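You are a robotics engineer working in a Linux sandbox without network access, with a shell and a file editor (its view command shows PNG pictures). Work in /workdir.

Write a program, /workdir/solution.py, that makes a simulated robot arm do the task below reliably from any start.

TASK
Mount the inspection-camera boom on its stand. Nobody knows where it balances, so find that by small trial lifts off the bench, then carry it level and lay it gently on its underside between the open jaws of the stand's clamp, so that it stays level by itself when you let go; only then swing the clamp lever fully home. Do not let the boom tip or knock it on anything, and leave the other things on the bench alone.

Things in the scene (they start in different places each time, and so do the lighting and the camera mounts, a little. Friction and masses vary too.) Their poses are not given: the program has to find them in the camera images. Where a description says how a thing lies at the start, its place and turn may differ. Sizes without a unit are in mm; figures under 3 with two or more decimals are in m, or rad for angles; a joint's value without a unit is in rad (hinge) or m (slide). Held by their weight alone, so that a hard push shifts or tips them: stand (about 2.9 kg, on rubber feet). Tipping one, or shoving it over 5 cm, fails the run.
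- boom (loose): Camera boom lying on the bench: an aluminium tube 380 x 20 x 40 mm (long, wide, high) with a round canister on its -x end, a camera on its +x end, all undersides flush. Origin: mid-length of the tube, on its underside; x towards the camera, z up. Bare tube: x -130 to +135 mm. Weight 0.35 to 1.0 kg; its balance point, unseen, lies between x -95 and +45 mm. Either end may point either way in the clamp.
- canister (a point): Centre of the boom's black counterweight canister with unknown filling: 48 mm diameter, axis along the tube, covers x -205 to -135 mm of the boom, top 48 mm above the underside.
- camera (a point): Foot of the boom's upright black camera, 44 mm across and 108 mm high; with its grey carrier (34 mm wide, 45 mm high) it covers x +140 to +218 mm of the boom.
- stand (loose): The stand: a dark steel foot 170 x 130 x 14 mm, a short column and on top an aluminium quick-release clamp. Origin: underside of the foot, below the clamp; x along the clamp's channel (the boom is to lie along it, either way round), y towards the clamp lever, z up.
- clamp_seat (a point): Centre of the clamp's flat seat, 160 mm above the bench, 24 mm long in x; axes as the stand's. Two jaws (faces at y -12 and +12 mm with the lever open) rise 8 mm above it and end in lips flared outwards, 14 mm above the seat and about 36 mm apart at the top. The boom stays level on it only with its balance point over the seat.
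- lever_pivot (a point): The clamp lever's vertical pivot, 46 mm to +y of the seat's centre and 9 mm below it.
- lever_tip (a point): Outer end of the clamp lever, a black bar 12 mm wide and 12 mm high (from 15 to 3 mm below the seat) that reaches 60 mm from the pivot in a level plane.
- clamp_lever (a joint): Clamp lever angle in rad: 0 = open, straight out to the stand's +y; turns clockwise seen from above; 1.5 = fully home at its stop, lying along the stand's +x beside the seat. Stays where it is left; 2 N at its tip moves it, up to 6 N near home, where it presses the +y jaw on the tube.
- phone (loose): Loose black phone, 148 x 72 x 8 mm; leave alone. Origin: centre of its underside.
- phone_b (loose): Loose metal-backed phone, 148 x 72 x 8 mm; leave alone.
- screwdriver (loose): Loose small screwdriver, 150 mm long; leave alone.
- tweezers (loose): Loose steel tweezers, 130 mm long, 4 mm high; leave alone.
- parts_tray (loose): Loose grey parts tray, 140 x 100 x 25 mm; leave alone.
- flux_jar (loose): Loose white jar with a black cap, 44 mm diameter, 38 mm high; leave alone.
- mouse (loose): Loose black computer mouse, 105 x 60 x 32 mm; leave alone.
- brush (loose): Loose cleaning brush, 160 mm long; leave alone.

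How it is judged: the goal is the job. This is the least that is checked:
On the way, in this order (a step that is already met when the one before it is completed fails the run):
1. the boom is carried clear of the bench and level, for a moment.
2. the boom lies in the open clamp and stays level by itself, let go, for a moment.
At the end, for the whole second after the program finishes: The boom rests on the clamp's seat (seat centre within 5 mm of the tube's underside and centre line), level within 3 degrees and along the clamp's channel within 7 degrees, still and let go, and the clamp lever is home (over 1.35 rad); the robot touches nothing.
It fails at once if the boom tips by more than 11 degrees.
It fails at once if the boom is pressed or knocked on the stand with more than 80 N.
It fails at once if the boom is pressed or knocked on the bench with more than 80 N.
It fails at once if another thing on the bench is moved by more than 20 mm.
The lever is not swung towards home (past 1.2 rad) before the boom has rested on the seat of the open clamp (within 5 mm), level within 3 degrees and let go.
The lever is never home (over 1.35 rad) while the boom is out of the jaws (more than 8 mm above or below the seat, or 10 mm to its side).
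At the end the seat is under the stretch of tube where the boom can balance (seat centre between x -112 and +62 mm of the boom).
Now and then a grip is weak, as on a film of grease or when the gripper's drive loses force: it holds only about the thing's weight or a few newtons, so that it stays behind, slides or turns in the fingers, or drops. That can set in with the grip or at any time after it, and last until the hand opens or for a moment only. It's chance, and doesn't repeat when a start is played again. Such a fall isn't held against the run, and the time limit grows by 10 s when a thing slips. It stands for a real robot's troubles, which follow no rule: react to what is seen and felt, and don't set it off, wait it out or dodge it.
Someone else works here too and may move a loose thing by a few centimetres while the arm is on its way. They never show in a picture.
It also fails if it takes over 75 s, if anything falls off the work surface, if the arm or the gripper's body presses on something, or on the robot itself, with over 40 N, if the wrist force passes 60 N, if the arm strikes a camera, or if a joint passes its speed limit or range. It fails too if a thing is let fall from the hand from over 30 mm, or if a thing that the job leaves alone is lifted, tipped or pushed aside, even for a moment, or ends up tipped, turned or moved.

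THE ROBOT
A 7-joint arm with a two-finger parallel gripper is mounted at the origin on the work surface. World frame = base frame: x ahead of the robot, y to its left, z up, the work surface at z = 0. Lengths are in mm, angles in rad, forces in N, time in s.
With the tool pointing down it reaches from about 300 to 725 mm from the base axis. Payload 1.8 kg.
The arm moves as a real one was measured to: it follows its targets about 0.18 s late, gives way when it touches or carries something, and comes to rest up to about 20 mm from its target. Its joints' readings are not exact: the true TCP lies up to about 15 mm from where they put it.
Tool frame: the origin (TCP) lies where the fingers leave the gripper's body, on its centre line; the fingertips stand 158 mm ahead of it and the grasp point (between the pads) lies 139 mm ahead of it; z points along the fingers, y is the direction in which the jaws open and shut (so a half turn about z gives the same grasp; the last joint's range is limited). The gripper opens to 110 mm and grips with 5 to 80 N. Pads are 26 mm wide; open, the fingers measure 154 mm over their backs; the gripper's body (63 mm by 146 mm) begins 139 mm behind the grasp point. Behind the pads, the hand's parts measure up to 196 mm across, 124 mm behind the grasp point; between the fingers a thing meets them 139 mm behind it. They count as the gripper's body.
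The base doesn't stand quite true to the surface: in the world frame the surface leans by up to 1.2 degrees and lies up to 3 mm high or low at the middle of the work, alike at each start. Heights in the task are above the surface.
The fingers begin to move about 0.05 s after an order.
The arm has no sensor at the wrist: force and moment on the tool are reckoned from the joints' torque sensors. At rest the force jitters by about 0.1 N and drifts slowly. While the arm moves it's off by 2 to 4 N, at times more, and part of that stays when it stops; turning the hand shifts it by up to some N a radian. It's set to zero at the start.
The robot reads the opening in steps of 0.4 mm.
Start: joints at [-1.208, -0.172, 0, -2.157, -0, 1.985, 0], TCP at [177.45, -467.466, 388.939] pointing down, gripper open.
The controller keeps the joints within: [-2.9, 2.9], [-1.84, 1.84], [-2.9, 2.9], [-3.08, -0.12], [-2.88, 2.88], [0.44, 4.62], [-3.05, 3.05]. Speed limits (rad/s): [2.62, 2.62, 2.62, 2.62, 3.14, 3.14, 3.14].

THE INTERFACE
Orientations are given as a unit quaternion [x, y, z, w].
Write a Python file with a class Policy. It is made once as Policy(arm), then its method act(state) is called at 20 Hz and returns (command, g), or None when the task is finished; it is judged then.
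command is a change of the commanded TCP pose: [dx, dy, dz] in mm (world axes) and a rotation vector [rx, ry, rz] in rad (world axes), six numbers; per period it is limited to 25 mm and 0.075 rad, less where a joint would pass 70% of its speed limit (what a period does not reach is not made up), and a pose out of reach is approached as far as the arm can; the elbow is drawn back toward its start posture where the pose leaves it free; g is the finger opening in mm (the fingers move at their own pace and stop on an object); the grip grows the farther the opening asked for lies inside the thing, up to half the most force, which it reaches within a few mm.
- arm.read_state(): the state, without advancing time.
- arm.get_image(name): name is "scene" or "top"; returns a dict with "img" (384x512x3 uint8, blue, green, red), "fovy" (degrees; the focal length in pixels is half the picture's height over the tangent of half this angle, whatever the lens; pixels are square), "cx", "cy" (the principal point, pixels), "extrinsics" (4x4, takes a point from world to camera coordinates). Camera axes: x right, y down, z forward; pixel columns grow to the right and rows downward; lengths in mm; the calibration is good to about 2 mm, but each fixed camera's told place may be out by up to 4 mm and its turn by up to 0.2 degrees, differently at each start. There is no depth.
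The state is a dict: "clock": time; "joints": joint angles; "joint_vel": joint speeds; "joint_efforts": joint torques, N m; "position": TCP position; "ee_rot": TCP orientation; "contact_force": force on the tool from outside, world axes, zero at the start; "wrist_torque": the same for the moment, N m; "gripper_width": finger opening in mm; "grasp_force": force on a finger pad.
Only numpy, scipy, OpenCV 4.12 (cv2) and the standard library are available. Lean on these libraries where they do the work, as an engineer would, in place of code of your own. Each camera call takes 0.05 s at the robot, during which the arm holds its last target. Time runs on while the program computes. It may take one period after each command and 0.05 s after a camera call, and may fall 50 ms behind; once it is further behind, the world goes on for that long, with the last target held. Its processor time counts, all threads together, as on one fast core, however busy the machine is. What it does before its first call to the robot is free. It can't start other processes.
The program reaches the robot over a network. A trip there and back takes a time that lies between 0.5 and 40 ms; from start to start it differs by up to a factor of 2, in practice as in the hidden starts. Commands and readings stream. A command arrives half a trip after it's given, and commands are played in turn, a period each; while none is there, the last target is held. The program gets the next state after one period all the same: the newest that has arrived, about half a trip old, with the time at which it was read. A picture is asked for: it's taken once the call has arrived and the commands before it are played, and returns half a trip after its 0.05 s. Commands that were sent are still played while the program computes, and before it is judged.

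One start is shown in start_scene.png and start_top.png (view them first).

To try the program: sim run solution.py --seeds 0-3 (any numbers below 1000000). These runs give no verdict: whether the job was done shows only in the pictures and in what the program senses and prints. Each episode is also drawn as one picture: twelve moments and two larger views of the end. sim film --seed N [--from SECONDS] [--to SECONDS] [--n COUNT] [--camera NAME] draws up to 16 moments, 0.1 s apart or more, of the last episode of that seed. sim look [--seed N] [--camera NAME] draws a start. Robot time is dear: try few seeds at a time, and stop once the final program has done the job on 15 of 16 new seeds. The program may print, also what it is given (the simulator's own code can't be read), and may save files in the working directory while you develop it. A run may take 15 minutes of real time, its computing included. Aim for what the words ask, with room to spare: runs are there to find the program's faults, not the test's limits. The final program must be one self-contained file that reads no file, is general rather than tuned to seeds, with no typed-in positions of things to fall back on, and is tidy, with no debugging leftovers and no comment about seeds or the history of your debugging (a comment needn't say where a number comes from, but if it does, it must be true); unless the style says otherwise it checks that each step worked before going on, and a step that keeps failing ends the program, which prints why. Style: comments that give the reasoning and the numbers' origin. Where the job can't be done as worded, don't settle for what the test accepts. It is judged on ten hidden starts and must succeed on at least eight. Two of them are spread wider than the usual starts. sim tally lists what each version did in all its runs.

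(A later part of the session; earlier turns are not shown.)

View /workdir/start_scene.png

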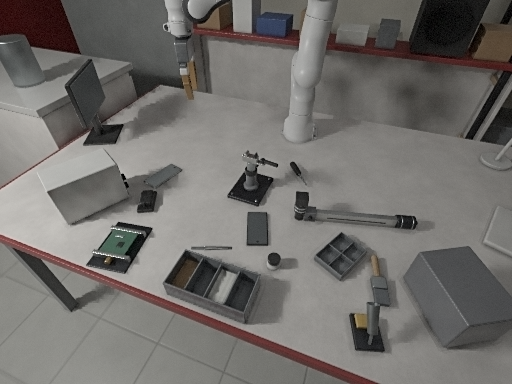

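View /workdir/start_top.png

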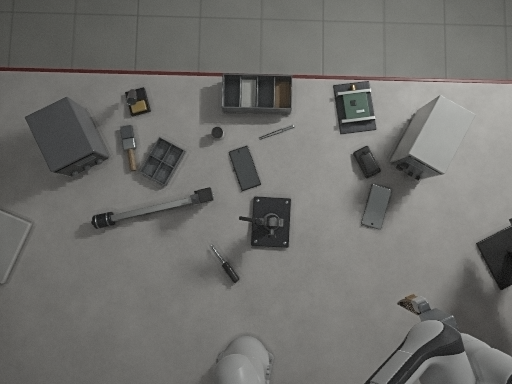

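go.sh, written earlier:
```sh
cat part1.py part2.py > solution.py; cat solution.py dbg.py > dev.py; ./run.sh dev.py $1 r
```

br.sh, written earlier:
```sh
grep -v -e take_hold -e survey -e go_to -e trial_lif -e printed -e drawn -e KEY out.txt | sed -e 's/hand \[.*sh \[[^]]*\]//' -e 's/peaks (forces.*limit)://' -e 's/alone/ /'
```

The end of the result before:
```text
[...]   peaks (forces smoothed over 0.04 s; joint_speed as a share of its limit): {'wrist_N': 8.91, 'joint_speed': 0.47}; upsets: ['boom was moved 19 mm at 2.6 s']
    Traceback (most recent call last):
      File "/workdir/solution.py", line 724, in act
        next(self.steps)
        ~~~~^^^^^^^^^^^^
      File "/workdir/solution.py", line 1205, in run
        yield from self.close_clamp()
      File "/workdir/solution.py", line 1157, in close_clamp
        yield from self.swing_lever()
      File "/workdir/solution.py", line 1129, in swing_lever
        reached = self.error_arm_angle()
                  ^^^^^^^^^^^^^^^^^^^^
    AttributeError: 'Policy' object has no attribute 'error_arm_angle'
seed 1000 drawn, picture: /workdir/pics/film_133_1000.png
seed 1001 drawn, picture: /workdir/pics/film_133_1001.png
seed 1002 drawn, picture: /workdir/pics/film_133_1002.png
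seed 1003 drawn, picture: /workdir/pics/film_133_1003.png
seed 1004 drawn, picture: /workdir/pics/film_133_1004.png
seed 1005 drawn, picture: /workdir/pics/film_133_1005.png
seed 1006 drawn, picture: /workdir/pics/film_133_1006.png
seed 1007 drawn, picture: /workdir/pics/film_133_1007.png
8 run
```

```bash
cd /workdir && grep -n "error_arm" part2.py; cat part2.py
```

```bash
cd /workdir && cat go.sh br.sh dbg.py ov.py; cat part1.py
```

```text
38:    def error_arm(self):
59:                - np.cross(self.error_arm, loaded.force - empty.force - force))
65:        A = np.vstack([np.cross(point - self.error_arm, np.eye(3)).T / 12, np.eye(3) / 3])
631:            reached = self.error_arm_angle()
641:        reached = self.error_arm_angle()

# ---------------------------------------------------------------- feeling

# Force and moment in the tool's axes, the flange's pose, and how briskly the arm moves (0..1).
Reading = namedtuple("Reading", "force moment flange pace")
Weighing = namedtuple("Weighing", "empty loaded boom pull station facing")


class Wrist:
    """Force and moment on the tool, with most of their error taken out of the moment.

    Recordings in free air show that the force is off by newtons, but that the moment's error
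    is just that force error on a fixed arm, to within some 11 N mm of noise.  That arm
    differs from start to start, so it is learnt from the jitter while the empty hand moves."""

    # The moment is reckoned about the flange, and still holds that of the hand's own weight
    # (N mm per unit of "down"); both from the same recordings.
    FLANGE = pose((0, 0, 107))
    HAND_MOMENT = np.array([40.0, 30.0, 2335.0])

    def __init__(self):
        self.readings = []
        self.normal, self.rhs = 1e-3 * np.eye(3), np.zeros(3)

    def add(self, state, links, unloaded):
        flange = links[6] @ self.FLANGE
        to_tool = (BENCH @ flange)[:3, :3].T
        moment = 1000 * to_tool @ state["wrist_torque"] - np.cross(self.HAND_MOMENT, -flange[2, :3])
        pace = min(1.0, np.linalg.norm(state["joint_vel"]) / 0.2)
        self.readings.append(Reading(to_tool @ state["contact_force"], moment, flange, pace))
        if unloaded and len(self.readings) > 1:
            before, now = self.readings[-2:]
            A = np.cross(np.eye(3), now.force - before.force).T
            self.normal += pace ** 2 * A.T @ A
            self.rhs += pace ** 2 * A.T @ (now.moment - before.moment)

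    @property
    def error_arm(self):
        return np.linalg.solve(self.normal, self.rhs)

    def mean(self, count):
        return Reading(*(np.mean(column, axis=0) for column in zip(*self.readings[-count:])))

    def pull(self, count=2):
        """The raw force along the fingers: positive when something hangs from them."""
        return self.mean(count).force[2]

    def moving_pull(self, since):
        """The mean pull since that reading.  The force's error (about 0.8 N) keeps changing
        while the arm moves and so averages out, all but a drag against the motion (0.37 N in
        recordings of the empty hand)."""
        force, _, flange, pace = map(np.array, zip(*self.readings[since:]))
        drag = 0.37 * np.tanh(np.gradient(flange[:, 2, 3]) / PERIOD / 30)
        return np.average(force[:, 2] - drag, weights=pace)

    def mismatch(self, empty, loaded, point, force):
        """The moment not explained by `force` at `point` (tool axes, from the flange)."""
        return (loaded.moment - empty.moment - np.cross(point, force)
                - np.cross(self.error_arm, loaded.force - empty.force - force))

    def force_at(self, point, empty):
        """The force at a known point, from the moment where it can tell and else the raw force."""
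        now = self.mean(2)
        raw = now.force - empty.force       # good to about 3 N; the moment to 12 N mm
        A = np.vstack([np.cross(point - self.error_arm, np.eye(3)).T / 12, np.eye(3) / 3])
        b = np.r_[self.mismatch(empty, now, point, raw) / 12, np.zeros(3)]
        return raw + np.linalg.lstsq(A, b, rcond=None)[0]

    def balance(self, weighings, carried_weight=None):
        """Weight, balance point (the boom's x) and that point's standard error.

        A weighing gives the weight's moment about the end of the error's arm, which may be
        200 mm from the fingers, so 5% of doubt about the weight is 10 mm about the point.
        With the hand turned round that offset changes sign, and the doubt cancels."""
        def residuals(x):       # linear in the weight and in its moment about the boom's origin
            weight, moment = x
            rows = [] if carried_weight is None else [(carried_weight - weight) / 0.3]
            for w in weighings:
                to_tool = inv(w.loaded.flange)
                # The centre of mass is taken a little above the tube's axis, for the camera.
                origin, down = apply(to_tool @ w.boom, (0, 0, 28)), -to_tool[:3, 2]
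                miss = (self.mismatch(w.empty, w.loaded, origin, weight * down)
                        - moment * np.cross((to_tool @ w.boom)[:3, 0], down))
                # Noise left after averaging, and the weight on the doubt about where the boom
                # hangs: 2 mm sideways, 1 mm along.
                rows += [*(miss / np.hypot(6, max(w.pull, 4) * np.array([2.0, 1.0, 0]))), (w.pull - weight) / 1.1]
            return rows

        fit = optimize.least_squares(residuals, (6.0, 0.0))
        weight, moment = fit.x
        slope = np.array([-moment / weight, 1]) / weight
        return weight, moment / weight, np.sqrt(slope @ inv(fit.jac.T @ fit.jac) @ slope)


# ---------------------------------------------------------------- moving

class Servo:
    """Makes the fingertips follow `target` (see to_vector) to about a millimetre.

    The arm is a soft spring behind joints with dry friction, so a plain integrator hunts.
    Instead each joint is given the torque to overcome its friction, as the offset of the
    command that makes the spring deliver it.  Stiffness and friction (SI units) were fitted
    to recordings of the arm, and the gains were tuned on that fitted model."""

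    JOINT_STIFFNESS = np.diag([64.0, 7, 145, 54, 66, 14, 16])
    FLANGE_STIFFNESS = np.diag([540.0] * 3 + [39.0] * 3)
    FRICTION = np.array([0.54, 1.12, 0.97, 1.34, 1.40, 0.75, 0.94])
    TO_SI = np.array([1e-3] * 3 + [1.0] * 3)

    def __init__(self, here):
        self.sent = here.copy()
        self.give = np.zeros(3)     # a direction in which the hand is left to give way
        self.rest_at(here)

    def rest_at(self, here):
        """Take the present pose as the target without changing the command."""
        self.target, self.expected = here.copy(), here.copy()
        self.recent = deque([here.copy()] * 3, maxlen=3)
        self.trim = self.sent - here

    @staticmethod
    def jacobian(links, point):
        axes, origins = np.array(links)[:, :3, 2], np.array(links)[:, :3, 3]
        return np.c_[np.cross(axes, point - origins) / 1000, axes].T

    def command(self, here, links, joint_speeds):
        self.expected += 0.5 * (self.recent[0] - self.expected)     # the arm's own lag
        velocity = (self.target - self.recent[-1]) / PERIOD
        self.recent.append(self.target.copy())
        error = self.expected - here
        error[:3] -= self.give * (self.give @ error[:3])

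        tips, flange = self.jacobian(links, here[:3]), self.jacobian(links, (links[6] @ Wrist.FLANGE)[:3, 3])
        to_joints = np.linalg.pinv(tips) * self.TO_SI
        stiffness = self.JOINT_STIFFNESS + flange.T @ self.FLANGE_STIFFNESS @ flange
        unstick = tips @ inv(stiffness) * self.FRICTION / self.TO_SI[:, None]
        # Integral and proportional terms, a shove for joints that stand still short of their
        # place, and the friction of those that are about to move.
        stuck = 1 / (1 + (joint_speeds / 0.005) ** 2)
        behind = unstick @ (stuck * np.tanh(to_joints @ error / 0.0024))
        self.trim += 0.15 * error + 0.07 * behind
        wanted = (self.target + self.trim + 0.5 * error + 0.27 * behind
                  + 1.2 * unstick @ np.tanh(to_joints @ velocity / 0.09))

        # Stay inside the limits per period, as what is cut off there is not made up.
        step = wanted - self.sent
        step /= max(1, np.linalg.norm(step[:3]) / 22, np.linalg.norm(step[3:]) / 0.073)
        before, after = (BENCH @ to_pose(v) @ inv(HAND) for v in (self.sent, self.sent + step))
        self.sent = self.sent + step
        turn = Rotation.from_matrix(after[:3, :3] @ before[:3, :3].T).as_rotvec()
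        return np.r_[after[:3, 3] - before[:3, 3], turn]


def between(start, goal, share):
    """A pose on the way from start to goal, going round the robot's base, not past it."""
    v = start + share * (goal - start)
    a, b = complex(*start[:2]), complex(*goal[:2])
    place = a * (b / a) ** share
    v[:2] = place.real, place.imag
    return v


def last_joint(v):
    """With the hand pointing down, the last joint makes up the yaw the base does not give."""
    return np.arctan2(v[1], v[0]) - v[5]


def along(yaw, near_yaw):
    """This yaw or the opposite one, whichever is nearer."""
    return near_yaw + wrap(2 * (yaw - near_yaw)) / 2


def raised(v, z):
    return np.r_[v[:2], z, v[3:]]


# ---------------------------------------------------------------- the job

class Failed(Exception):
    """A step went wrong for good."""


class Lost(Exception):
    """The boom is not where it should be, and has to be found and picked up afresh."""


BALANCE_RANGE = (-95.0, 45.0)
BOOM_ENDS = (-205.0, 218.0)
GRIP_HEIGHT = 16.5      # fingertips over the boom's underside: just above the clamp's 14 mm lips
OVER_TUBE = 62.0        # fingertips 22 mm over the tube as it lies on the bench
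TRIAL_LIFT = 12.0       # if an end stays down, the boom tips by 12/100 rad = 7 degrees at most
CARRY_HEIGHT = 205.0    # the clamp's top is at 174, and nothing else near it is taller
OPEN, SHUT = 44.0, 6.0  # 12 mm to spare on each side of the tube; well inside it, for full force
FIRM = 32.0             # a sound grip reads 40 N
PUSH_RADIUS = 51.0      # near the lever's tip, where it takes the least force
PUSH_HEIGHT = 141.0     # fingertips 4 mm below the lever's underside
HOME = 1.5


class Policy:
    """Each step of the job is a generator that yields once per control period."""

    def __init__(self, arm):
        self.arm = arm
        self.scene, self.wrist, self.servo = Scene(), Wrist(), None
        self.opening = 110.0
        self.frozen = False     # the command is held as it is, to weigh or to work the fingers
        self.grip = None        # the boom's pose in the hand, while it is held
        self.weighings = []
        self.bounds = list(BALANCE_RANGE)
        self.weight = self.balance = self.doubt = None
        self.empty = self.empty_pull = None     # what the wrist reads without the boom
        self.arrival = 0        # index of the wrist's reading on arriving over the boom
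        self.steps = self.run()

    def act(self, state):
        self.state, self.links = state, link_frames(state["joints"])
        if self.servo is None:
            self.servo = Servo(to_vector(self.hand))
        self.wrist.add(state, self.links, self.grip is None and not self.frozen and self.opening >= OPEN)
        try:
            if self.grip is not None and state["gripper_width"] < SHUT + 2:
                self.scene.boom, self.grip = self.hand @ self.grip, None
                self.steps.throw(Lost("the boom slipped out of the fingers"))
            else:
                next(self.steps)
        except StopIteration:
            return None
        except Failed as reason:
            print("Giving up:", reason)
            return None
        if self.frozen:
            self.servo.rest_at(self.here)
            return np.zeros(6), self.opening
        return self.servo.command(self.here, self.links, state["joint_vel"]), self.opening

    @property
    def hand(self):
        return pose(self.scene.hand_shift) @ self.links[6] @ TCP @ HAND

    @property
    def here(self):
        return to_vector(self.hand, self.servo.target[5])

    # ------------------------------------------------------------ small actions

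    def wait(self, seconds):
        for _ in range(round(seconds / PERIOD)):
            yield

    def move(self, goal, speed=220.0, until=None):
        """Go smoothly to goal at this mean speed; returns True if `until` stopped it early."""
        start, self.frozen = self.servo.target.copy(), False
        distance = np.linalg.norm(goal[:3] - start[:3])
        # The last two terms keep to 0.4 m/s^2 and 1.35 rad/s at the peak.
        seconds = max(0.2, distance / speed, 0.11 * np.sqrt(distance), np.linalg.norm(goal[3:] - start[3:]) / 0.85)
        count = round(seconds / PERIOD)
        for i in range(1, count + 1):
            self.servo.target = between(start, goal, (1 - np.cos(np.pi * i / count)) / 2)
            yield
            if until and until():
                self.servo.rest_at(self.here)
                return True
        return False

    def settle(self, within=1.5, patience=1.5):
        """Wait until the hand is still and near its target (1 mm counts as 0.005 rad)."""
        for i in range(round(patience / PERIOD)):
            yield
            miss = np.abs((self.here - self.servo.target) * (1, 1, 1, 200, 200, 200)).max()
            if i >= 4 and miss < within and np.abs(self.state["joint_vel"][[1, 3, 5]]).max() < 0.02:
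                return

    def descend(self, goal, speed=70.0):
        """Go down to goal, backing off if anything is met; returns True if it got there."""
        start, free = self.servo.target.copy(), self.wrist.pull(6)
        if (yield from self.move(goal, speed, lambda: self.wrist.pull() < free - 7)):
            yield from self.move(start)
            return False
        return True

    def set_fingers(self, opening, speed):
        """Work the fingers gently, with the arm's command held."""
        self.frozen = True
        while self.opening != opening:
            gap = opening - self.opening
            self.opening = opening if abs(gap) <= speed * PERIOD else self.opening + np.sign(gap) * speed * PERIOD
            yield

    def pictures(self):
        return [View(self.arm.get_image(name), self.links, name == "scene") for name in ("top", "scene")]

    def look(self, leeway):
        if leeway is IN_HAND:
            self.scene.boom = self.hand @ self.grip
        self.scene.update(self.pictures(), self.links[6] @ TCP @ HAND, self.state["gripper_width"], leeway)
        if leeway is IN_HAND:
            if not self.scene.boom_seen:
                self.scene.boom = self.hand @ self.grip
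            self.grip = inv(self.hand) @ self.scene.boom

    def touch_down(self, floor):
        """Lower the held boom on to a surface at about this height, until it bears the weight.

        Aiming a few mm too low lets the servo hand the weight over at a few newtons a second."""
        self.frozen = False
        hanging = self.wrist.pull(12)
        load = max(2.0, hanging - self.empty.force[2]) if floor == 0 else self.weight
        heights = deque(maxlen=4)
        for _ in range(round(5 / PERIOD)):
            heights.append(self.here[2])
            gap = heights[-1] - inv(self.grip)[2, 3] - floor
            step = 1.0 if gap > 12 else 0.5
            self.servo.target[2] = max(self.servo.target[2] - step, heights[-1] - 5 * step - 1.5)
< truncated lines 320-429 >
...oint

    def trial_lift(self):
        """Lift the boom a little and learn what that shows; returns True if it hangs free."""
        yield from self.move(np.r_[self.here[:2], self.here[2] + TRIAL_LIFT, 0, 0, self.here[5]], 18)
        yield from self.settle(3, 1.2)
        self.frozen = True
        yield from self.wait(0.7)
        loaded, pull = self.wrist.mean(10), self.wrist.pull(14) - self.empty.force[2]
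        self.look(IN_HAND)
        tail, head = apply(self.scene.boom, [(-195, 0, 0), (205, 0, 0)])[:, 2]
        station = inv(self.grip)[0, 3]
        if not self.scene.boom_seen:
            return False
        if min(tail, head) > 4 and pull > 0.5:
            self.weighings.append(Weighing(self.empty, loaded, self.scene.boom, pull, station, self.grip[0, 0] > 0))
            self.weight, self.balance, self.doubt = self.wrist.balance(self.weighings)
            return True
        # The pads hold only some 250 N mm, so the boom may turn in them and leave its heavy
        # end on the bench.  If neither end rose, the grip was weak and tells nothing.
        if abs(head - tail) > 8:
            self.bounds[int(head > tail)] = np.clip(station, *BALANCE_RANGE)
            if self.bounds[0] > self.bounds[1]:
                self.bounds = list(BALANCE_RANGE)
            if self.weighings and abs(self.balance - np.clip(self.balance, *self.bounds)) > 10 + 2 * self.doubt:
                self.weighings, self.balance = [], None     # something touched it while it was weighed
        else:
            print("The boom stayed behind; gripping again.")
        return False

    @property
    def weighed_both_ways(self):
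        return len({w.facing for w in self.weighings}) == 2

    def next_station(self):
        """Where to grip next (the boom's x)."""
        if self.weighings:
            # On a doubtful estimate, keep near a place where it is known to hang free.
            last, trust = self.weighings[-1].station, 1 / (1 + (self.doubt / 15) ** 2)
            return np.clip(last + trust * (self.balance - last), -108, 80)      # bare tube for the pads
        # The boom turns only if gripped 20 mm or more off, which narrows the search.
        low, high = self.bounds
        low, high = low + 20 * (low > BALANCE_RANGE[0]), high - 20 * (high < BALANCE_RANGE[1])
        return np.clip((low + high) / 2, *self.bounds)

    def turn_round(self):
        """Rise off the tube and turn the hand by half a turn, at an even 1.4 rad/s."""
        yield from self.move(raised(self.servo.target, OVER_TUBE))
        start = self.servo.target
        yaw = max(self.grip_yaws(), key=lambda other: abs(other - start[5]))
        goal = raised(self.grip_pose(self.next_station(), yaw), OVER_TUBE)
        pace = tukey(56, 0.36)
        for share in np.cumsum(pace) / pace.sum():
            self.servo.target = between(start, goal, share)
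            yield
        yield from self.settle(3, 0.6)
        self.look(ON_BENCH)

    def pick_up_balanced(self):
        """Trial lifts until the boom hangs free and level with its balance point in the pads."""
        for _ in range(8):
            yield from self.take_hold(self.next_station())
            free = yield from self.trial_lift()
            # Turning round, one more lift and the mounting take 36 of the 75 s.
            late = self.state["clock"] > 38
            weigh_reversed = free and not (self.weighed_both_ways or late) and len(self.grip_yaws()) == 2
            if free and not weigh_reversed:
                station, _, height = inv(self.grip)[:3, 3]
                # 10 mm off, even the heaviest boom needs under half of what the pads hold.
                balanced = abs(station - self.balance) < (16 if self.state["clock"] > 43 else 10)
                sound = abs(self.grip[2, 0]) < 0.025 and abs(height - GRIP_HEIGHT) < 5
                if balanced and sound and self.state["grasp_force"] > FIRM:
                    return
            yield from self.put_back()
            if weigh_reversed:
                yield from self.turn_round()
        raise Failed("the trial lifts did not find the balance point")

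    # ------------------------------------------------------------ mounting

    def seated_boom(self, height, near_yaw):
        """The boom level along the channel, its balance point this far over the seat."""
        x, y, *_, yaw = to_vector(self.scene.stand)
        return flat(x, y, along(yaw, near_yaw), SEAT_HEIGHT + height) @ pose((-self.balance, 0, 0))

    def seat_pose(self, height, near_yaw):
        """The hand's pose for seated_boom, whatever way the boom sits in the fingers."""
        boom = self.seated_boom(height, near_yaw + to_vector(self.grip)[5])
        return to_vector(boom @ inv(self.grip), near_yaw)

    def seat_miss(self):
        """Where the balance point is from the seat's centre (stand's axes), and the boom's slope."""
        boom = inv(self.scene.stand) @ self.scene.boom
        return np.r_[apply(boom, (self.balance, 0, 0)) - (0, 0, SEAT_HEIGHT), np.arcsin(boom[2, 0])]

    def way_out(self, start):
        """Waypoints that take the boom out from under the lever, if that overhangs it."""
        lever = apply(lever_pose(self.scene.stand, self.scene.lever), np.linspace((0, -60, 0), (0, 60, 0), 13))
        away = np.r_[start[:2] - self.scene.stand[:2, 3], 0]
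        for distance in range(0, 100, 5):
            shift = distance * away / np.linalg.norm(away)
            x, y, _ = apply(inv(self.scene.boom), lever - shift).T
            # 24 mm is half the canister; 26 leaves 20 mm beside the lever's bar.
            if np.hypot(x - np.clip(x, *BOOM_ENDS), y - np.clip(y, -24, 24)).min() > 26:
                break
        if distance == 0:
            return []
        # Above the clutter (38 mm) if the camera's top (108) need not pass under the lever (145).
        low = raised(start, GRIP_HEIGHT + (29 if x.mean() > 0 else 55))
        return [low, low + np.r_[shift, 0, 0, 0]]

    def carry(self):
        """Raise the boom and take it over the stand; returns False if it had to be put back."""
        start, width = np.r_[self.here[:3], 0, 0, self.here[5]], self.state["gripper_width"]
        yaw = self.best_carry(start)[1]

        def weakening():    # the drive loses force, or the tube has slid down to the soft tips
            return self.state["grasp_force"] < FIRM or self.state["gripper_width"] < width - 1

        way = [raised(start, start[2] + 12)] + self.way_out(start)
        way.append(raised(way[-1], CARRY_HEIGHT + GRIP_HEIGHT))
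        for n in range(1, len(way)):
            since = len(self.wrist.readings)
            if (yield from self.move(way[n], 130, weakening)):
                print("The grip is growing weak; putting the boom back.")
                for point in way[n - 1::-1]:        # back to its place, which is known to be clear
                    yield from self.move(point, 200)
                yield from self.settle(4, 0.4)
                self.look(IN_HAND)
                yield from self.put_back()
                return False
        yield from self.wait(0.2)
        weight = self.wrist.moving_pull(since) - self.empty_pull
        self.weight, self.balance, self.doubt = self.wrist.balance(self.weighings, weight)
        # From here on the seat is the nearest safe place, whatever the grip does.
        yield from self.move(self.seat_pose(CARRY_HEIGHT - SEAT_HEIGHT, yaw), 180)
        yield from self.settle(4, 0.6)
        return True

    def lay_in_clamp(self):
        """Line the boom up just over the lips, lower it, and check that it lies on the seat."""
        hover = 22.0    # 8 mm over the lips
        for _ in range(8):
            self.look(IN_HAND)
            if not (self.scene.stand_seen and self.scene.boom_seen):
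                yield from self.move(self.seat_pose(CARRY_HEIGHT - SEAT_HEIGHT, self.here[5]))
                yield from self.settle(3)
                continue
            if np.any(np.abs(self.seat_miss() - (0, 0, hover, 0)) > (3, 2.5, 5, 0.012)):
                goal = self.seat_pose(hover, self.here[5])
                if np.linalg.norm(goal[:2] - self.here[:2]) > 12:
                    yield from self.move(raised(goal, max(goal[2] + 10, self.here[2])))
                yield from self.descend(goal, 45)
                yield from self.settle()
                continue
            self.servo.target = raised(self.seat_pose(hover, self.here[5]), self.servo.target[2])
            self.servo.give = self.scene.stand[:3, 1]       # the jaws decide where it goes sideways
            yield from self.touch_down(SEAT_HEIGHT)
            self.servo.give = np.zeros(3)
            yield from self.wait(0.2)
            self.look(IN_HAND)
            # Let go only well inside the seat's 12 mm either way, down between the jaws and level.
            if self.scene.boom_seen and np.all(np.abs(self.seat_miss()) < (5, 4.5, 4, 0.025)):
                return
            yield from self.move(raised(self.here, self.here[2] + hover), 30)
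            yield from self.settle(3)
        raise Failed("could not lay the boom on the seat")

    def release(self):
        """Ease the grip, draw the fingers up, and check that the boom stays level by itself."""
        self.grip = None
        yield from self.set_fingers(self.state["gripper_width"] - 4, 200)
        yield from self.set_fingers(23, 12)
        yield from self.let_go(32)      # no wider until the tips are well clear of the lips
        start = self.here
        yield from self.move(raised(start, start[2] + 8))
        self.opening = OPEN + 10
        yield from self.move(raised(start, SEAT_HEIGHT + 65))
        yield from self.settle(4, 0.5)
        if not self.lies_on_seat():
            raise Lost("the boom did not stay level on the seat")

    def lies_on_seat(self):
        self.look(ON_SEAT)
        return self.scene.boom_seen and np.all(np.abs(self.seat_miss()) < (14, 6, 5, 0.05))

    def push_pose(self, angle, near_yaw):
        """The shut fingers with their flat side on the lever (6 mm half bar, 12.6 half finger)."""
        T = lever_pose(self.scene.stand, angle) @ pose((-18.6, PUSH_RADIUS, PUSH_HEIGHT))
        v = to_vector(T)
        return np.r_[v[:5], along(v[5], near_yaw)]

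    def swing_lever(self):
        """Push the lever round with the side of the shut fingers until it meets its stop."""
        clear = SEAT_HEIGHT + 65
        self.opening = 0.0
        angle = self.scene.lever - 0.2      # start 10 mm behind the bar
        start = self.push_pose(angle, self.here[5])
        if last_joint(start) + HOME - angle > 2.85:
            start[5] += np.pi
        yield from self.move(raised(start, max(clear, self.here[2])))
        if not (yield from self.descend(start, 90)):
            return
        yield from self.settle(2, 0.8)
        empty = self.wrist.mean(6)
        contact = np.array([0, 0, 231.0])       # from the flange
        for _ in range(round(7 / PERIOD)):
            reached = self.error_arm_angle()
            angle = min(angle + np.clip(0.06 * (HOME - angle), 0.006, 0.03), reached + 0.2)
            if reached > HOME - 0.1:
                angle = min(angle, reached + 0.05)      # so that the force builds up slowly
            self.servo.target = self.push_pose(angle, self.servo.target[5])
            yield
            # Closing takes up to 7 N here; about 12 N at this height would tip the stand.
            force = abs(self.wrist.force_at(contact, empty)[0])
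            if force > (8 if reached > HOME - 0.04 else 10) or reached > HOME + 0.12:
                break
        reached = self.error_arm_angle()
        back = self.push_pose(reached - 0.2, self.servo.target[5])
        back[5] = self.here[5]
        self.servo.rest_at(self.here)
        yield from self.move(back, 25)
        yield from self.settle(4, 1.0)
        if force > 5:       # else the fingers missed the lever
            self.scene.lever = min(reached, HOME)
        yield from self.move(raised(back, clear))
        yield from self.settle(4, 0.5)

    def lever_angle(self):
        """The lever's angle if it is touching the pushing side of the fingers."""
        x, y, _ = apply(inv(lever_pose(self.scene.stand, 0)), self.here[:3])
        return np.arctan2(x, y) + np.arcsin(min(1, 18.6 / np.hypot(x, y)))

    def close_clamp(self):
        for _ in range(3):
            yield from self.swing_lever()
            if not self.lies_on_seat():
                raise Failed("the boom has left the seat")
            if self.scene.lever > HOME - 0.07:
                return
        raise Failed("the lever does not go home")

    # ------------------------------------------------------------ the whole job

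    def mount(self):
        yield from self.go_to_boom()
        for _ in range(3):
            yield from self.pick_up_balanced()
            if (yield from self.carry()):
                yield from self.lay_in_clamp()
                yield from self.release()
                return
        raise Failed("the grip keeps growing weak")

    def recover(self, lookout, heading):
        """Find the lost boom again; returns True if it dropped into the clamp and lies well."""
        self.servo.give = np.zeros(3)
        over_seat = self.weighings and np.linalg.norm(self.here[:2] - self.scene.stand[:2, 3]) < 30
        yield from self.wait(0.4)
        yield from self.let_go(max(32, self.opening))
        for place in (self.here, lookout):      # from the lookout the arm blocks neither camera
            yield from self.move(raised(place, 290), 280)       # over a mounted boom's camera (268)
            yield from self.settle(4, 0.5)
            if over_seat:
                self.scene.boom = self.seated_boom(0, heading)
                if self.lies_on_seat():
                    return True
            # It may have fallen over, and then the best match is clutter: ask for a good one.
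            if (yield from self.survey(0.5)):
                return False
        raise Failed("the boom no longer lies upright on the bench")

    def run(self):
        lookout = self.here
        if not (yield from self.survey(Scene.SEEN)):
            raise Failed("cannot find the boom and the stand")
        for _ in range(3):
            try:
                yield from self.mount()
            except Lost as reason:
                print("Looking for the boom again:", reason)
                if not (yield from self.recover(lookout, to_vector(self.scene.boom)[5])):
                    continue
            yield from self.close_clamp()
            along_seat, _, _, slope = self.seat_miss()
            print(f"Mounted: {self.weight:.1f} N, balancing at x = {self.balance:.0f} mm, {along_seat:+.1f} mm from "
                  f"the seat's centre, {np.degrees(slope):+.1f} degrees off level, lever at {self.scene.lever:.2f} rad.")
            return
        raise Failed("lost the boom three times")
```

```text
cat part1.py part2.py > solution.py; cat solution.py dbg.py > dev.py; ./run.sh dev.py $1 r
grep -v -e take_hold -e survey -e go_to -e trial_lif -e printed -e drawn -e KEY out.txt | sed -e 's/hand \[.*sh \[[^]]*\]//' -e 's/peaks (forces.*limit)://' -e 's/alone/ /'


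import pickle as _pk
_P=Policy
class _Arm:
    def __init__(s,arm,pol): s.a=arm; s.pol=pol; s.pics=[]
    def get_image(s,n):
        d=s.a.get_image(n); s.pics.append((n,d,s.pol.state)); return d
    def read_state(s): return s.a.read_state()
class Policy(_P):
    def __init__(s,arm):
        np.set_printoptions(precision=1,suppress=True,linewidth=200)
        super().__init__(_Arm(arm,s)); s.log=[]; s.fits=[]; s.last=None
    def where(s):
        g=s.steps; n=[]
        while g is not None and g.gi_frame is not None: n.append(g.gi_code.co_name); g=g.gi_yieldfrom
        return n[1:]
    def look(s,lw):
        import sys
        super().look(lw); sc=s.scene; D=[1,1,1,57.3,57.3,57.3]
        s.fits.append(dict(t=s.state['clock'],pic=len(s.arm.pics),boom=sc.boom,stand=sc.stand,lever=sc.lever,errors=sc.errors,found=sc.found,hand=s.hand,width=s.state['gripper_width']))
        x=''
        if s.balance is not None and sc.boom[2,3]>100: x='MISS %s lev %.2f'%(s.seat_miss()*[1,1,1,57.3],sc.lever)
        print('%.1f'%s.state['clock'],sys._getframe(1).f_code.co_name[:9],'z%.1f'%sc.boom[2,3],'hand',to_vector(inv(sc.boom)@s.hand)*D,'sh',sc.hand_shift,'b%.2f s%.2f f%.2f l%.2f'%(boom_score(sc.found),stand_score(sc.found),max(sc.found.get('finger',[0])),max(sc.found.get('lever',[0]))),x)
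    def trial_lift(s):
        r=yield from super().trial_lift()
        if r:
            w=s.weighings[-1]; print('  LIFT free at %.1f pull %.2f W %.2f xc %.1f +-%.1f'%(inv(s.grip)[0,3],w.pull,s.weight,s.balance,s.doubt),'alone',np.array(s.wrist.balance([w])),'r',s.wrist.error_arm)
        else: print('  LIFT not free',np.array(s.bounds))
        return r
    def lever_angle(s):
        a=super().lever_angle(); s.la=a; return a
    def swing_lever(s):
        s.la=0; yield from super().swing_lever(); print('  LEVER reached %.3f'%s.la)
    def carry(s):
        b=s.wrist.balance
        def bb(w,c=None):
            r=b(w,c); print('  CARRY pull %.2f'%c,'W %.2f xc %.1f +-%.1f'%r); return r
        s.wrist.balance=bb
        try: return (yield from super().carry())
        finally: s.wrist.balance=b
    def act(s,st):
        try: c=super().act(st)
        except Exception:
            import traceback; print(traceback.format_exc()); c=None
        v=s.servo
        weak=s.grip is not None and (st['grasp_force']<35 or st['gripper_width']<17) and s.opening<7
        if weak and not s.last: print('  WEAK %.1f'%st['clock'],'%.1f %.1f'%(st['grasp_force'],st['gripper_width']),s.where())
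        s.last=weak
        s.log.append(dict(st,target=v.target.copy(),trim=v.sent-v.target,here=s.here,exp=v.expected.copy(),g=s.opening,rd=tuple(s.wrist.readings[-1]),r=s.wrist.error_arm,where=s.where()))
        if c is None or (st['clock']>73 and len(s.log)%20==0):
            k='%d'%abs(s.arm.pics[0][1]['extrinsics'][0,3]*1000)
            _pk.dump((s.log,s.arm.pics,s.fits),open('/workdir/data/h%s.pkl'%k,'wb')); _pk.dump([[tuple(a) if isinstance(a,tuple) else a for a in w] for w in s.weighings]+[s.wrist.error_arm],open('/workdir/data/w%s.pkl'%k,'wb')); print('KEY',k)
        return c
from dv import *
from solution import *
import sys
ims=[]
for a in sys.argv[1:]:
    n,t=a.split(':');log,pics,fits=pickle.load(open('data/r%02d.pkl'%int(n),'rb'));f=min(fits,key=lambda f:abs(f['t']-float(t)))
    sh=pics[f['pic']-2:f['pic']];L=link_frames(sh[0][2]['joints']);V=[View(s[1],L,s[0]=='scene') for s in sh]
    for v,c in zip(V,Scene.cameras(V,f['errors'])):v.camera=c
    th=[(BOOM,f['boom']),(finger_parts(f['width']),f['hand']),(STAND,f['stand']),(LEVER,lever_pose(f['stand'],f['lever']))]
    print(a,{k:np.round(x,2) for k,x in f['found'].items()})
    for v,s in zip(V,sh):
        c=v.project(f['boom'][:3,3]).astype(int);lo=np.maximum(c-(80,85),0);img=s[1]['img']*(1-.25*v.blocked[...,None]*np.array([1,1,0]))
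        im=cv2.resize(np.clip(img[lo[1]:lo[1]+170,lo[0]:lo[0]+160]*1.3,0,255).astype(np.uint8),None,fx=3,fy=3,interpolation=cv2.INTER_CUBIC)
        for i,_,p,_ in v.outline(th):
            for u in v.project(apply(th[i][1],p)):cv2.circle(im,tuple(((u-lo+.5)*3).astype(int)),1,(0,255,0),-1)
        ims.append(im)
cv2.imwrite('z1.png',tile(ims,480,510,4))
"""Mount the camera boom on its stand.

The boom is weighed by small trial lifts to find its balance point, gripped there, laid in
the clamp with that point over the seat, let go, and the lever is then pushed home.

Units are mm, rad, N and s; moments are in N mm.  Poses are in the bench's frame, which is
the robot's base frame with the bench's lean taken out.
"""
import itertools
from collections import deque, namedtuple

import cv2
import numpy as np
from scipy import ndimage, optimize
from scipy.linalg import block_diag
from scipy.signal.windows import tukey
from scipy.spatial.transform import Rotation

cv2.setNumThreads(1)
PERIOD = 0.05


# ---------------------------------------------------------------- geometry

def pose(position=(0, 0, 0), rotvec=(0, 0, 0)):
    T = np.eye(4)
    T[:3, :3] = cv2.Rodrigues(np.array(rotvec, float))[0]
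    T[:3, 3] = position
    return T


def flat(x, y, yaw, z=0.0):
    return pose((x, y, z), (0, 0, yaw))


def apply(T, points):
    return np.asarray(points, float) @ T[:3, :3].T + T[:3, 3]


def wrap(angle):
    return (angle + np.pi) % (2 * np.pi) - np.pi


def to_vector(T, near_yaw=0.0):
    """A nearly level pose as (x, y, z, tilt about x, tilt about y, yaw)."""
    yaw = np.arctan2(T[1, 0] - T[0, 1], T[0, 0] + T[1, 1])
    tilt = Rotation.from_matrix((T @ flat(0, 0, -yaw))[:3, :3]).as_rotvec()
    return np.r_[T[:3, 3], tilt[:2], near_yaw + wrap(yaw - near_yaw)]


def to_pose(v):
    return pose(v[:3], (v[3], v[4], 0)) @ flat(0, 0, v[5])


def box(x, y, z):
    return np.array(list(itertools.product(x, y, z)), float)


def cylinder(axis, ends, centre, radius):
    a = np.linspace(0, 2 * np.pi, 16, endpoint=False)
    ring = np.c_[np.cos(a), np.sin(a)] * radius + centre
    return np.vstack([np.insert(ring, axis, end, axis=1) for end in ends])


inv = np.linalg.inv


# ---------------------------------------------------------------- the robot

# The bench in the base frame, stated to be alike at each start.  Calibrated by fitting boom
# and stand in both cameras at many places on it (the height held to the stated 3 mm).
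BENCH = pose((500, 0, -3), (0.020, 0, 0)) @ pose((-500, 0, 0))

# Modified Denavit-Hartenberg table (a, d, quarter turns); it reproduces the reported TCP.
LINKS = [(0, 333, 0), (0, 0, -1), (0, 316, 1), (82.5, 0, 1), (-82.5, 384, -1), (0, 0, 1), (88, 0, 1)]
TCP = pose((0, 0, 190.5))
# Errors of the joints' readings, fitted to pictures of the fingers in some twenty poses.
# They belong to the arm; what is left of the hand's error is estimated in Scene.
JOINT_OFFSETS = np.array([2.1, 5.0, 5.3, -4.1, 18.0, -5.8, -10.1]) / 1000
# The "hand" frame: between the fingertips, z up, y the way the jaws move.
HAND = pose((0, 0, 158), (np.pi, 0, 0))
# The arm's bulk as the cameras see it: (link, one end, other end, radius).
LIMBS = [(2, (0, 0, -316), (0, 0, -60), 68), (3, (0, 0, -60), (0, 0, 60), 66),
         (4, (0, 0, -340), (0, 0, -230), 64), (4, (0, 55, -230), (0, 95, 0), 38),
         (5, (0, 0, -75), (0, 0, 20), 54), (6, (0, 0, -45), (0, 0, 100), 52),
         (6, (0, 0, 85), (42, 42, 85), 40), (6, (0, -50, 160), (0, 50, 160), 46)]


def link_frames(joints):
    T, frames = inv(BENCH), []
    for (a, d, twist), q in zip(LINKS, joints + JOINT_OFFSETS):
        T = T @ pose((a, 0, 0), (twist * np.pi / 2, 0, 0)) @ flat(0, 0, q, d)
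        frames.append(T)
    return frames


# ---------------------------------------------------------------- what things look like

# A convex piece of a thing.  `look` tells how its outline shows: "dark" against what is
# behind it, "orange", or None for bare metal, which may be any shade and only hides things.
# Sizes are the task's, or were fitted to pictures where the visible shape differs from them.
Part = namedtuple("Part", "name corners look")

BOOM = [Part("canister", cylinder(0, (-194.5, -135), (0, 24), 24), "dark"),
        Part("camera", box((175, 218), (-21.7, 21.7), (79, 108)), "dark"),
        Part("camera", cylinder(2, (0, 66), (196.5, 0), 16.7), "dark"),
        Part("camera", box((140.5, 178), (-17, 17), (0, 45)), "dark"),
        Part("tube", box((-135, 140), (-10, 10), (0, 40)), None)]
STAND = [Part("foot", box((-85.8, 85.8), (-65.5, 65.5), (2.5, 11.3)), "dark"),
         Part("collar", cylinder(2, (88, 104), (0, 0), 22), "dark"),
         Part("column", cylinder(2, (14, 140), (0, 0), 17), None),
         Part("clamp", box((-12, 12), (-26, 30), (138, 174)), None)]
LEVER = [Part("lever", box((-6.2, 6.2), (0, 59.2), (147.4, 155.8)), "dark")]
SEAT_HEIGHT = 160.0
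PIVOT_Y = 46.0
FINGER_PROFILE = [(12.5, 0, 0), (12.5, 1.7, 0), (13.1, 21.4, 40), (13.7, 35.2, 76),
                  (13.7, 37.3, 108), (13.7, 0, 108)]    # half width, thickness, height


def finger_parts(width):
    return [Part("finger", np.array([(sx * x, sy * (width / 2 + y), z)
                                     for x, y, z in FINGER_PROFILE for sx in (-1, 1)]), "orange")
            for sy in (-1, 1)]


def lever_pose(stand, angle):
    """The lever's frame: y along the bar, x the way it swings."""
    return stand @ flat(0, PIVOT_Y, -angle)


# ---------------------------------------------------------------- fitting outlines to pictures

Fit = namedtuple("Fit", "x cov found boom stand")
EDGE_BIAS = 0.3     # px; light bleeds this far into a dark shape (from the same fits)


def lookup(image, uv):
    uv = uv.astype(np.float32)
    return cv2.remap(image, uv[..., 0], uv[..., 1], cv2.INTER_LINEAR, borderMode=cv2.BORDER_REPLICATE)


class View:
    """One picture, and where the arm blocks it."""

    def __init__(self, shot, links, sees_fingers):
        blue, green, red = cv2.split(shot["img"].astype(np.float32))
        self.focal = blue.shape[0] / 2 / np.tan(np.radians(shot["fovy"]) / 2)
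        self.centre = np.array([shot["cx"], shot["cy"]])
        self.told = shot["extrinsics"] @ BENCH
        self.camera = self.told
        self.sees_fingers = sees_fingers
        # In the logarithm an edge is as strong in shadow as in light.  Colour is blurrier
        # than brightness, so the fingers are found by both together.
        self.light = np.log((blue + green + red) / 3 + 40)
        self.orange = (red - blue) / 25
        self.channels = {"dark": self.light, "orange": self.light - self.orange}
        self.blocked = np.zeros(blue.shape, np.float32)
        for link, a, b, radius in LIMBS:
            centres = apply(links[link], np.linspace(a, b, 8))
            sizes = radius * self.focal / apply(self.camera, centres)[:, 2]
            for uv, size in zip(self.project(centres).astype(int).tolist(), sizes):
                cv2.circle(self.blocked, uv, int(size), 1, -1)

    def project(self, points, camera=None):
        p = apply(self.camera if camera is None else camera, points)
        return p[..., :2] / p[..., 2:] * self.focal + self.centre

    def on_plane(self, uv, z):
        eye = inv(self.camera)
        rays = np.c_[(uv - self.centre) / self.focal, np.ones(len(uv))] @ eye[:3, :3].T
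        return eye[:3, 3] + rays * (z - eye[2, 3]) / rays[:, 2:]

    def outline(self, things, step=2.0):
        """Visible outline of things = [(parts, pose)], a sample every `step` pixels, as a
        list of (index of the thing, part, points in its frame, outward normals in the picture)."""
        hulls = []
        for index, (parts, T) in enumerate(things):
            for part in parts:
                uv = self.project(apply(T, part.corners))
                order = cv2.convexHull(uv.astype(np.float32), returnPoints=False)[:, 0]
                sides = uv[np.roll(order, -1)] - uv[order]
                lengths = np.linalg.norm(sides, axis=1)
                normals = np.c_[sides[:, 1], -sides[:, 0]] / lengths[:, None]
                hulls.append((index, part, order, lengths, normals, (uv[order] * normals).sum(1)))
        samples = []
        for index, part, order, lengths, normals, _ in hulls:
            if part.look is None or (part.look == "orange" and not self.sees_fingers):
                continue
            arc = np.r_[0, np.cumsum(lengths)]
            at = np.arange(step / 2, arc[-1], step)
            ring = part.corners[np.r_[order, order[0]]]
            points = np.array([np.interp(at, arc, column) for column in ring.T]).T
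            normal = normals[np.searchsorted(arc, at) - 1]
            outside = self.project(apply(things[index][1], points)) + normal
            if part.look == "orange":
                keep = points[:, 2] < 100       # higher up, the fingers are in their holders
            else:
                keep = lookup(self.blocked, outside[None])[0] < 0.5
            for _, other, _, _, faces, offsets in hulls:
                # The foot hides nothing, and the fingers' colour tells where they are hidden.
                if other is not part and other.name != "foot" and (part.look == "dark" or other.look == "orange"):
                    keep &= (outside @ faces.T - offsets).max(1) > 0.5
            if keep.any():
                samples.append((index, part, points[keep], normal[keep]))
        return samples

    def find_edges(self, look, uv, normal, reach):
        """Offset (px) along each normal to the best edge within reach, and its weight (0..1)."""
        uv = uv - EDGE_BIAS * normal
        s = np.arange(-reach - 1.25, reach + 1.3, 0.5)
        profile = lookup(self.channels[look], uv[:, None] + s[:, None] * normal[:, None])
        rise, s = profile[:, 3:] - profile[:, :-3], (s[3:] + s[:-3]) / 2
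        inner = rise[:, 1:-1]
        peak = (inner >= rise[:, :-2]) & (inner > rise[:, 2:])
        k = np.argmax(peak * inner * np.exp(-0.5 * (s[1:-1] / reach) ** 2), axis=1)
        i = np.arange(len(uv))
        a, b, c = rise[i, k], rise[i, k + 1], rise[i, k + 2]
        offset = s[k + 1] + 0.25 * np.clip((a - c) / np.minimum(a - 2 * b + c, -1e-6), -1, 1)
        weight = peak[i, k] * np.clip((b - 0.08) / 0.3, 0, 1)
        if look == "orange":
            inside, outside = lookup(self.orange, np.array([uv + (offset[:, None] + d) * normal for d in (-2, 4)]))
            weight *= inside - outside > 0.25
        return offset, weight

    def contrast(self, uv, normal):
        """How much lighter it is outside an outline than inside: a coarse score for searching."""
        step = lookup(self.light, uv + 2.5 * normal) - lookup(self.light, uv - 2.5 * normal)
        return np.clip(step, -0.2, 0.5) * (1 - lookup(self.blocked, uv))


def fit_outlines(views, place, mean, cov, reaches=(5, 3, 2, 1.5, 1.5)):
    """Robust Gauss-Newton fit of place(x) -> (cameras, things) with a Gaussian prior on x.

    Returns x, its covariance, and for each part's name the share of its outline that was
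    found in each view that shows enough of it."""
    x, prior = np.array(mean, float), inv(cov)
    steps = 1e-3 * np.sqrt(np.diag(cov))
    for n, reach in enumerate(reaches):
        cameras, things = place(x)
        for view, camera in zip(views, cameras):
            view.camera = camera
        if n in (0, 2):     # outlines and their slopes change little from round to round
            samples = [(k, *s) for k, view in enumerate(views) for s in view.outline(things)]
            if not samples:
                return x, cov, {}
            nudged = [place(x + d) for d in np.diag(steps)] + [(cameras, things)]
            J = []
            for k, index, _, points, normal in samples:
                T = np.array([c[k] @ t[index][1] for c, t in nudged])
                p = points @ T[:, :3, :3].transpose(0, 2, 1) + T[:, None, :3, 3]
                along = (p[..., :2] / p[..., 2:] * normal).sum(2) * views[k].focal
                J.append((along[:-1] - along[-1]).T / steps)
            J = np.vstack(J)
        offset, strength = np.hstack([
            views[k].find_edges(part.look, views[k].project(apply(things[index][1], points)), normal, reach)
            for k, index, part, points, normal in samples])
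        change = np.zeros(len(x))
        for _ in range(4):
            weight = strength / (1 + ((offset - J @ change) / (0.5 * reach)) ** 2) ** 2
            H = J.T @ (J * weight[:, None]) + prior
            change = np.linalg.solve(H, J.T @ (weight * offset) - prior @ (x - mean))
        x += change
    labels = np.concatenate([[f"{part.name} {k}"] * len(points) for k, _, part, points, _ in samples])
    found = {}
    for label in set(labels):
        name, w = label.split()[0], weight[labels == label]
        if len(w) >= 8:
            found.setdefault(name, []).append(w.mean())
    return x, inv(H), found


def boom_score(found):
    """Both ends must fit, unless one is hidden."""
    ends = [max(found[name]) for name in ("canister", "camera") if name in found]
    return np.sqrt(ends[0] * ends[-1]) if ends else 0.0


def stand_score(found):
    return sum(share * max(found.get(name, [0])) for name, share in (("foot", 0.6), ("collar", 0.2), ("lever", 0.2)))


def stand_and_lever_score(found):
    """Only the lever tells which way round the stand is.  Clutter can mimic it in one view,
    but hardly in both."""
    return stand_score(found) * (1 + min(found.get("lever", [0])))


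def boom_guesses(views):
    """Pairs of dark blobs as far apart as the canister and the camera's head (362 mm)."""
    guesses = []
    for view in views:
        dark = cv2.GaussianBlur(view.light, (0, 0), 12) - cv2.GaussianBlur(view.light, (0, 0), 3.5)
        v, u = np.nonzero((dark == ndimage.maximum_filter(dark, 9)) & (dark > 0.1) & (view.blocked == 0))
        tail = view.on_plane(np.c_[u, v], 26)[:, None, :2]
        span = view.on_plane(np.c_[u, v], 88)[None, :, :2] - tail
        middle = tail + span * 165 / 362
        good = (abs(np.linalg.norm(span, axis=2) - 362) < 22) & in_reach(middle)
        guesses += list(np.c_[middle[good], np.arctan2(span[good, 1], span[good, 0])])
    return guesses


def stand_guesses(top):
    """Dark rectangles of the foot's size in a plan of the bench (5 mm cells), either way round."""
    grid = np.stack(np.meshgrid(np.arange(100, 900, 5.0), np.arange(-750, 750, 5.0), [12], indexing="ij"), -1)[:, :, 0]
    plan = lookup(top.light, top.project(grid))
    plan = np.clip(plan - np.median(plan), -0.6, 0)
    x, y = np.mgrid[-120:121:5, -120:121:5]
    yaws, scores = np.radians(np.arange(-90, 90, 7.5)), []
    for yaw in yaws:
        c, s = np.cos(yaw), np.sin(yaw)
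        gap = np.maximum(abs(c * x + s * y) - 85, abs(c * y - s * x) - 65)
        inner, outer = (gap < -2) & (gap > -22), (gap > 2) & (gap < 16)
        scores.append(cv2.filter2D(plan, -1, (outer / outer.sum() - inner / inner.sum()).astype(np.float32)))
    best, turn = np.max(scores, 0) * in_reach(grid[..., :2]), np.argmax(scores, 0)
    peaks = np.argwhere((best == ndimage.maximum_filter(best, 11)) & (best > 0))
    peaks = sorted(peaks.tolist(), key=lambda p: -best[p[0], p[1]])[:3]
    return [(*grid[i, j, :2], yaws[turn[i, j]] + flip) for i, j in peaks for flip in (0, np.pi)]


def in_reach(xy):
    radius = np.linalg.norm(xy, axis=-1)
    return (radius > 250) & (radius < 790) & (xy[..., 0] > 100)


def guesses_near(views, build, last):
    """The best places within 70 mm and 0.3 rad of where a thing was last seen."""
    x, y, *_, yaw = to_vector(last)
    shifts = np.mgrid[-70:71:5, -70:71:5, 0:1].reshape(3, -1).T
    yaws, scores = yaw + np.linspace(-0.3, 0.3, 13), []
    for yaw in yaws:
        things, score = build(flat(x, y, yaw)), np.zeros(len(shifts))
        for view in views:
            for index, _, points, normal in view.outline(things, 4):
                uv = view.project(apply(things[index][1], points) + shifts[:, None])
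                score += view.contrast(uv, normal).sum(1)
        scores.append(score)
    scores = np.array(scores).reshape(len(yaws), 29, 29)
    peaks = np.argwhere(scores == ndimage.maximum_filter(scores, 5)).tolist()
    peaks.sort(key=lambda p: -scores[tuple(p)])
    return [(x - 70 + 5 * i, y - 70 + 5 * j, yaws[k]) for k, i, j in peaks[:3]]


def best_guess(views, build, score, guesses):
    """Refine the most promising guesses (x, y, yaw); return the best pose and its score.

    build(pose, swing) gives the things to fit; `swing` turns the lever, where there is one."""
    def coarse(guess):
        things = build(flat(*guess))
        return sum(view.contrast(view.project(apply(things[i][1], points))[None], normal).sum()
                   for view in views for i, _, points, normal in view.outline(things, 4))

    def place(x):       # the two cameras may disagree by a few mm
        return [cameras[0], pose((x[3], x[4], 0)) @ cameras[1]], build(flat(*x[:3]), x[5])

    cameras, best = [view.camera for view in views], (None, 0.0)
    if len(guesses) > 6:
        guesses = sorted(guesses, key=coarse, reverse=True)[:5]
    for guess in guesses:
        x, _, found = fit_outlines(views, place, np.r_[guess, 0, 0, 0],
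                                   np.diag(np.square([20, 20, 0.1, 4, 4, 0.15])), (5, 4, 3, 2, 1.5, 1.5))
        for view, camera in zip(views, cameras):
            view.camera = camera
        if score(found) > best[1]:
            best = flat(*x[:3]), score(found)
    return best


# How far the boom may be from where it is expected: along and about its own x, y and z.
ON_BENCH = (6, 6, 0.01, 1e-4, 1e-4, 0.04)
ON_SEAT = (4, 2, 0.7, 0.01, 0.03, 0.03)
IN_HAND = (1.5, 0.7, 1, 0.006, 0.006, 0.006)
SLIPPED = (4, 0.7, 4, 0.01, 0.04, 0.01)


class Scene:
    """Where boom, stand and lever are, estimated along with the errors of cameras and arm.

    The fingers are fitted in the same pictures as the things, which ties the cameras to the
    arm.  The errors carry over from look to look with their covariance, so that one camera
    is enough where the arm blocks the other."""

    # A thing in plain view scores 0.6 to 0.8, a wrong place mostly under 0.3.
    SEEN, SURE = 0.33, 0.55

    def __init__(self):
        self.boom = self.stand = None
        self.lever = 0.0
        self.found = {}
        # Shift and turn of each camera (stated: up to 4 mm and 0.2 degrees), shift of the hand.
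        self.errors = np.zeros(15)
        self.cov = np.diag(np.square(([2.5] * 3 + [0.002] * 3) * 2 + [2.0] * 3))

    @property
    def hand_shift(self):
        return self.errors[12:]

    @property
    def boom_seen(self):
        return boom_score(self.found) > self.SEEN

    @property
    def stand_seen(self):
        return stand_score(self.found) > self.SEEN

    @staticmethod
    def cameras(views, errors):
        return [pose(e[:3], e[3:]) @ view.told for view, e in zip(views, (errors[:6], errors[6:12]))]

    def aim(self, views):
        for view, camera in zip(views, self.cameras(views, self.errors)):
            view.camera = camera

    @staticmethod
    def boom_things(T, swing=0.0):
        return [(BOOM, T)]

    def stand_things(self, T, swing=0.0):
        return [(STAND, T), (LEVER, lever_pose(T, self.lever + swing))]

    def survey(self, views):
        """Search the whole bench for the boom, and for the stand if it is not known yet."""
        self.aim(views)
        boom, score = best_guess(views, self.boom_things, boom_score, boom_guesses(views))
        if score < self.SEEN:
            return False
        self.boom = boom
        if self.stand is None:
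            stand, score = best_guess(views, self.stand_things, stand_and_lever_score, stand_guesses(views[0]))
            if score < self.SEEN:
                return False
            self.stand = stand
        return True

    def fit(self, views, hand, width, boom, stand, leeway):
        """Refine everything at once, starting from the given poses of boom and stand."""
        fingers, held = finger_parts(width), leeway in (IN_HAND, SLIPPED)
        support = apply(hand, (0, 0, 10)) if held else apply(stand, (0, 0, SEAT_HEIGHT))
        pivot = pose((0, 0, 0) if leeway is ON_BENCH else apply(inv(boom), support))
        before, after = boom @ pivot, inv(pivot)

        def place(x):
            carried = pose(held * (x[12:15] - self.hand_shift))
            return self.cameras(views, x), [(BOOM, carried @ before @ pose(x[15:18], x[18:21]) @ after),
                                            (fingers, pose(x[12:15]) @ hand),
                                            *self.stand_things(stand @ flat(*x[21:24]), x[24])]

        # Errors that repeat from picture to picture must not add up to false certainty, and
        # what was learnt about the hand fades, as it changes with the arm's pose.
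        keep = np.r_[np.ones(12), [0.85] * 3]
        slack = np.diag(np.square(([0.3] * 3 + [0.0002] * 3) * 2 + [0.8] * 3))
        cov = block_diag(self.cov * np.outer(keep, keep) + slack,
                         np.diag(np.square(np.r_[leeway, 6, 6, 0.04, 0.12])))
        x, cov, found = fit_outlines(views, place, np.r_[keep * self.errors, np.zeros(10)], cov)
        things = place(x)[1]
        return Fit(x, cov, found, things[0][1], things[2][1])

    def update(self, views, hand, width, leeway):
        """Track the things; one that fits badly may have been moved, and is searched for."""

        def near_stand(fit):
            return [(self.boom, flat(*guess)) for guess in guesses_near(views, self.stand_things, fit.stand)]

        def near_boom(fit):
            return [(flat(*guess), fit.stand) for guess in guesses_near(views, self.boom_things, fit.boom)]

        def slipped(fit):       # slid down or turned in the fingers
            slips = [(0, 0)]
            if boom_score(fit.found) < self.SURE:
                slips += [(-10, 0), (-3, -0.07), (-3, 0.07), (-3, -0.16), (-3, 0.16)]
            pivot = pose((apply(inv(fit.boom), hand[:3, 3])[0], 0, 25))
            return [(fit.boom @ pivot @ pose((0, 0, z), (0, pitch, 0)) @ inv(pivot), fit.stand) for z, pitch in slips]

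        def improve(best, score, starts, leeway, enough):
            """Hop to other places, each believed only if it fits clearly better."""
            for margin in (0.08, 0.02, 0.02):
                if score(best.found) > enough:
                    break
                self.aim(views)
                other = max((self.fit(views, hand, width, *start, leeway) for start in starts(best)),
                            key=lambda fit: score(fit.found))
                if score(other.found) < score(best.found) + margin:
                    break
                best = other
            return best

        best = self.fit(views, hand, width, self.boom, self.stand, leeway)
        best = improve(best, stand_score, near_stand, leeway, self.SURE)
        if leeway is ON_BENCH:
            best = improve(best, boom_score, near_boom, leeway, self.SURE)
        elif leeway is IN_HAND:
            best = improve(best, boom_score, slipped, SLIPPED, 1.0)
        self.found = best.found
        self.errors, self.cov = best.x[:15], best.cov[:15, :15]
        if self.boom_seen:
            self.boom = best.boom
        if self.stand_seen:
            self.stand, self.lever = best.stand, self.lever + best.x[24]
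```

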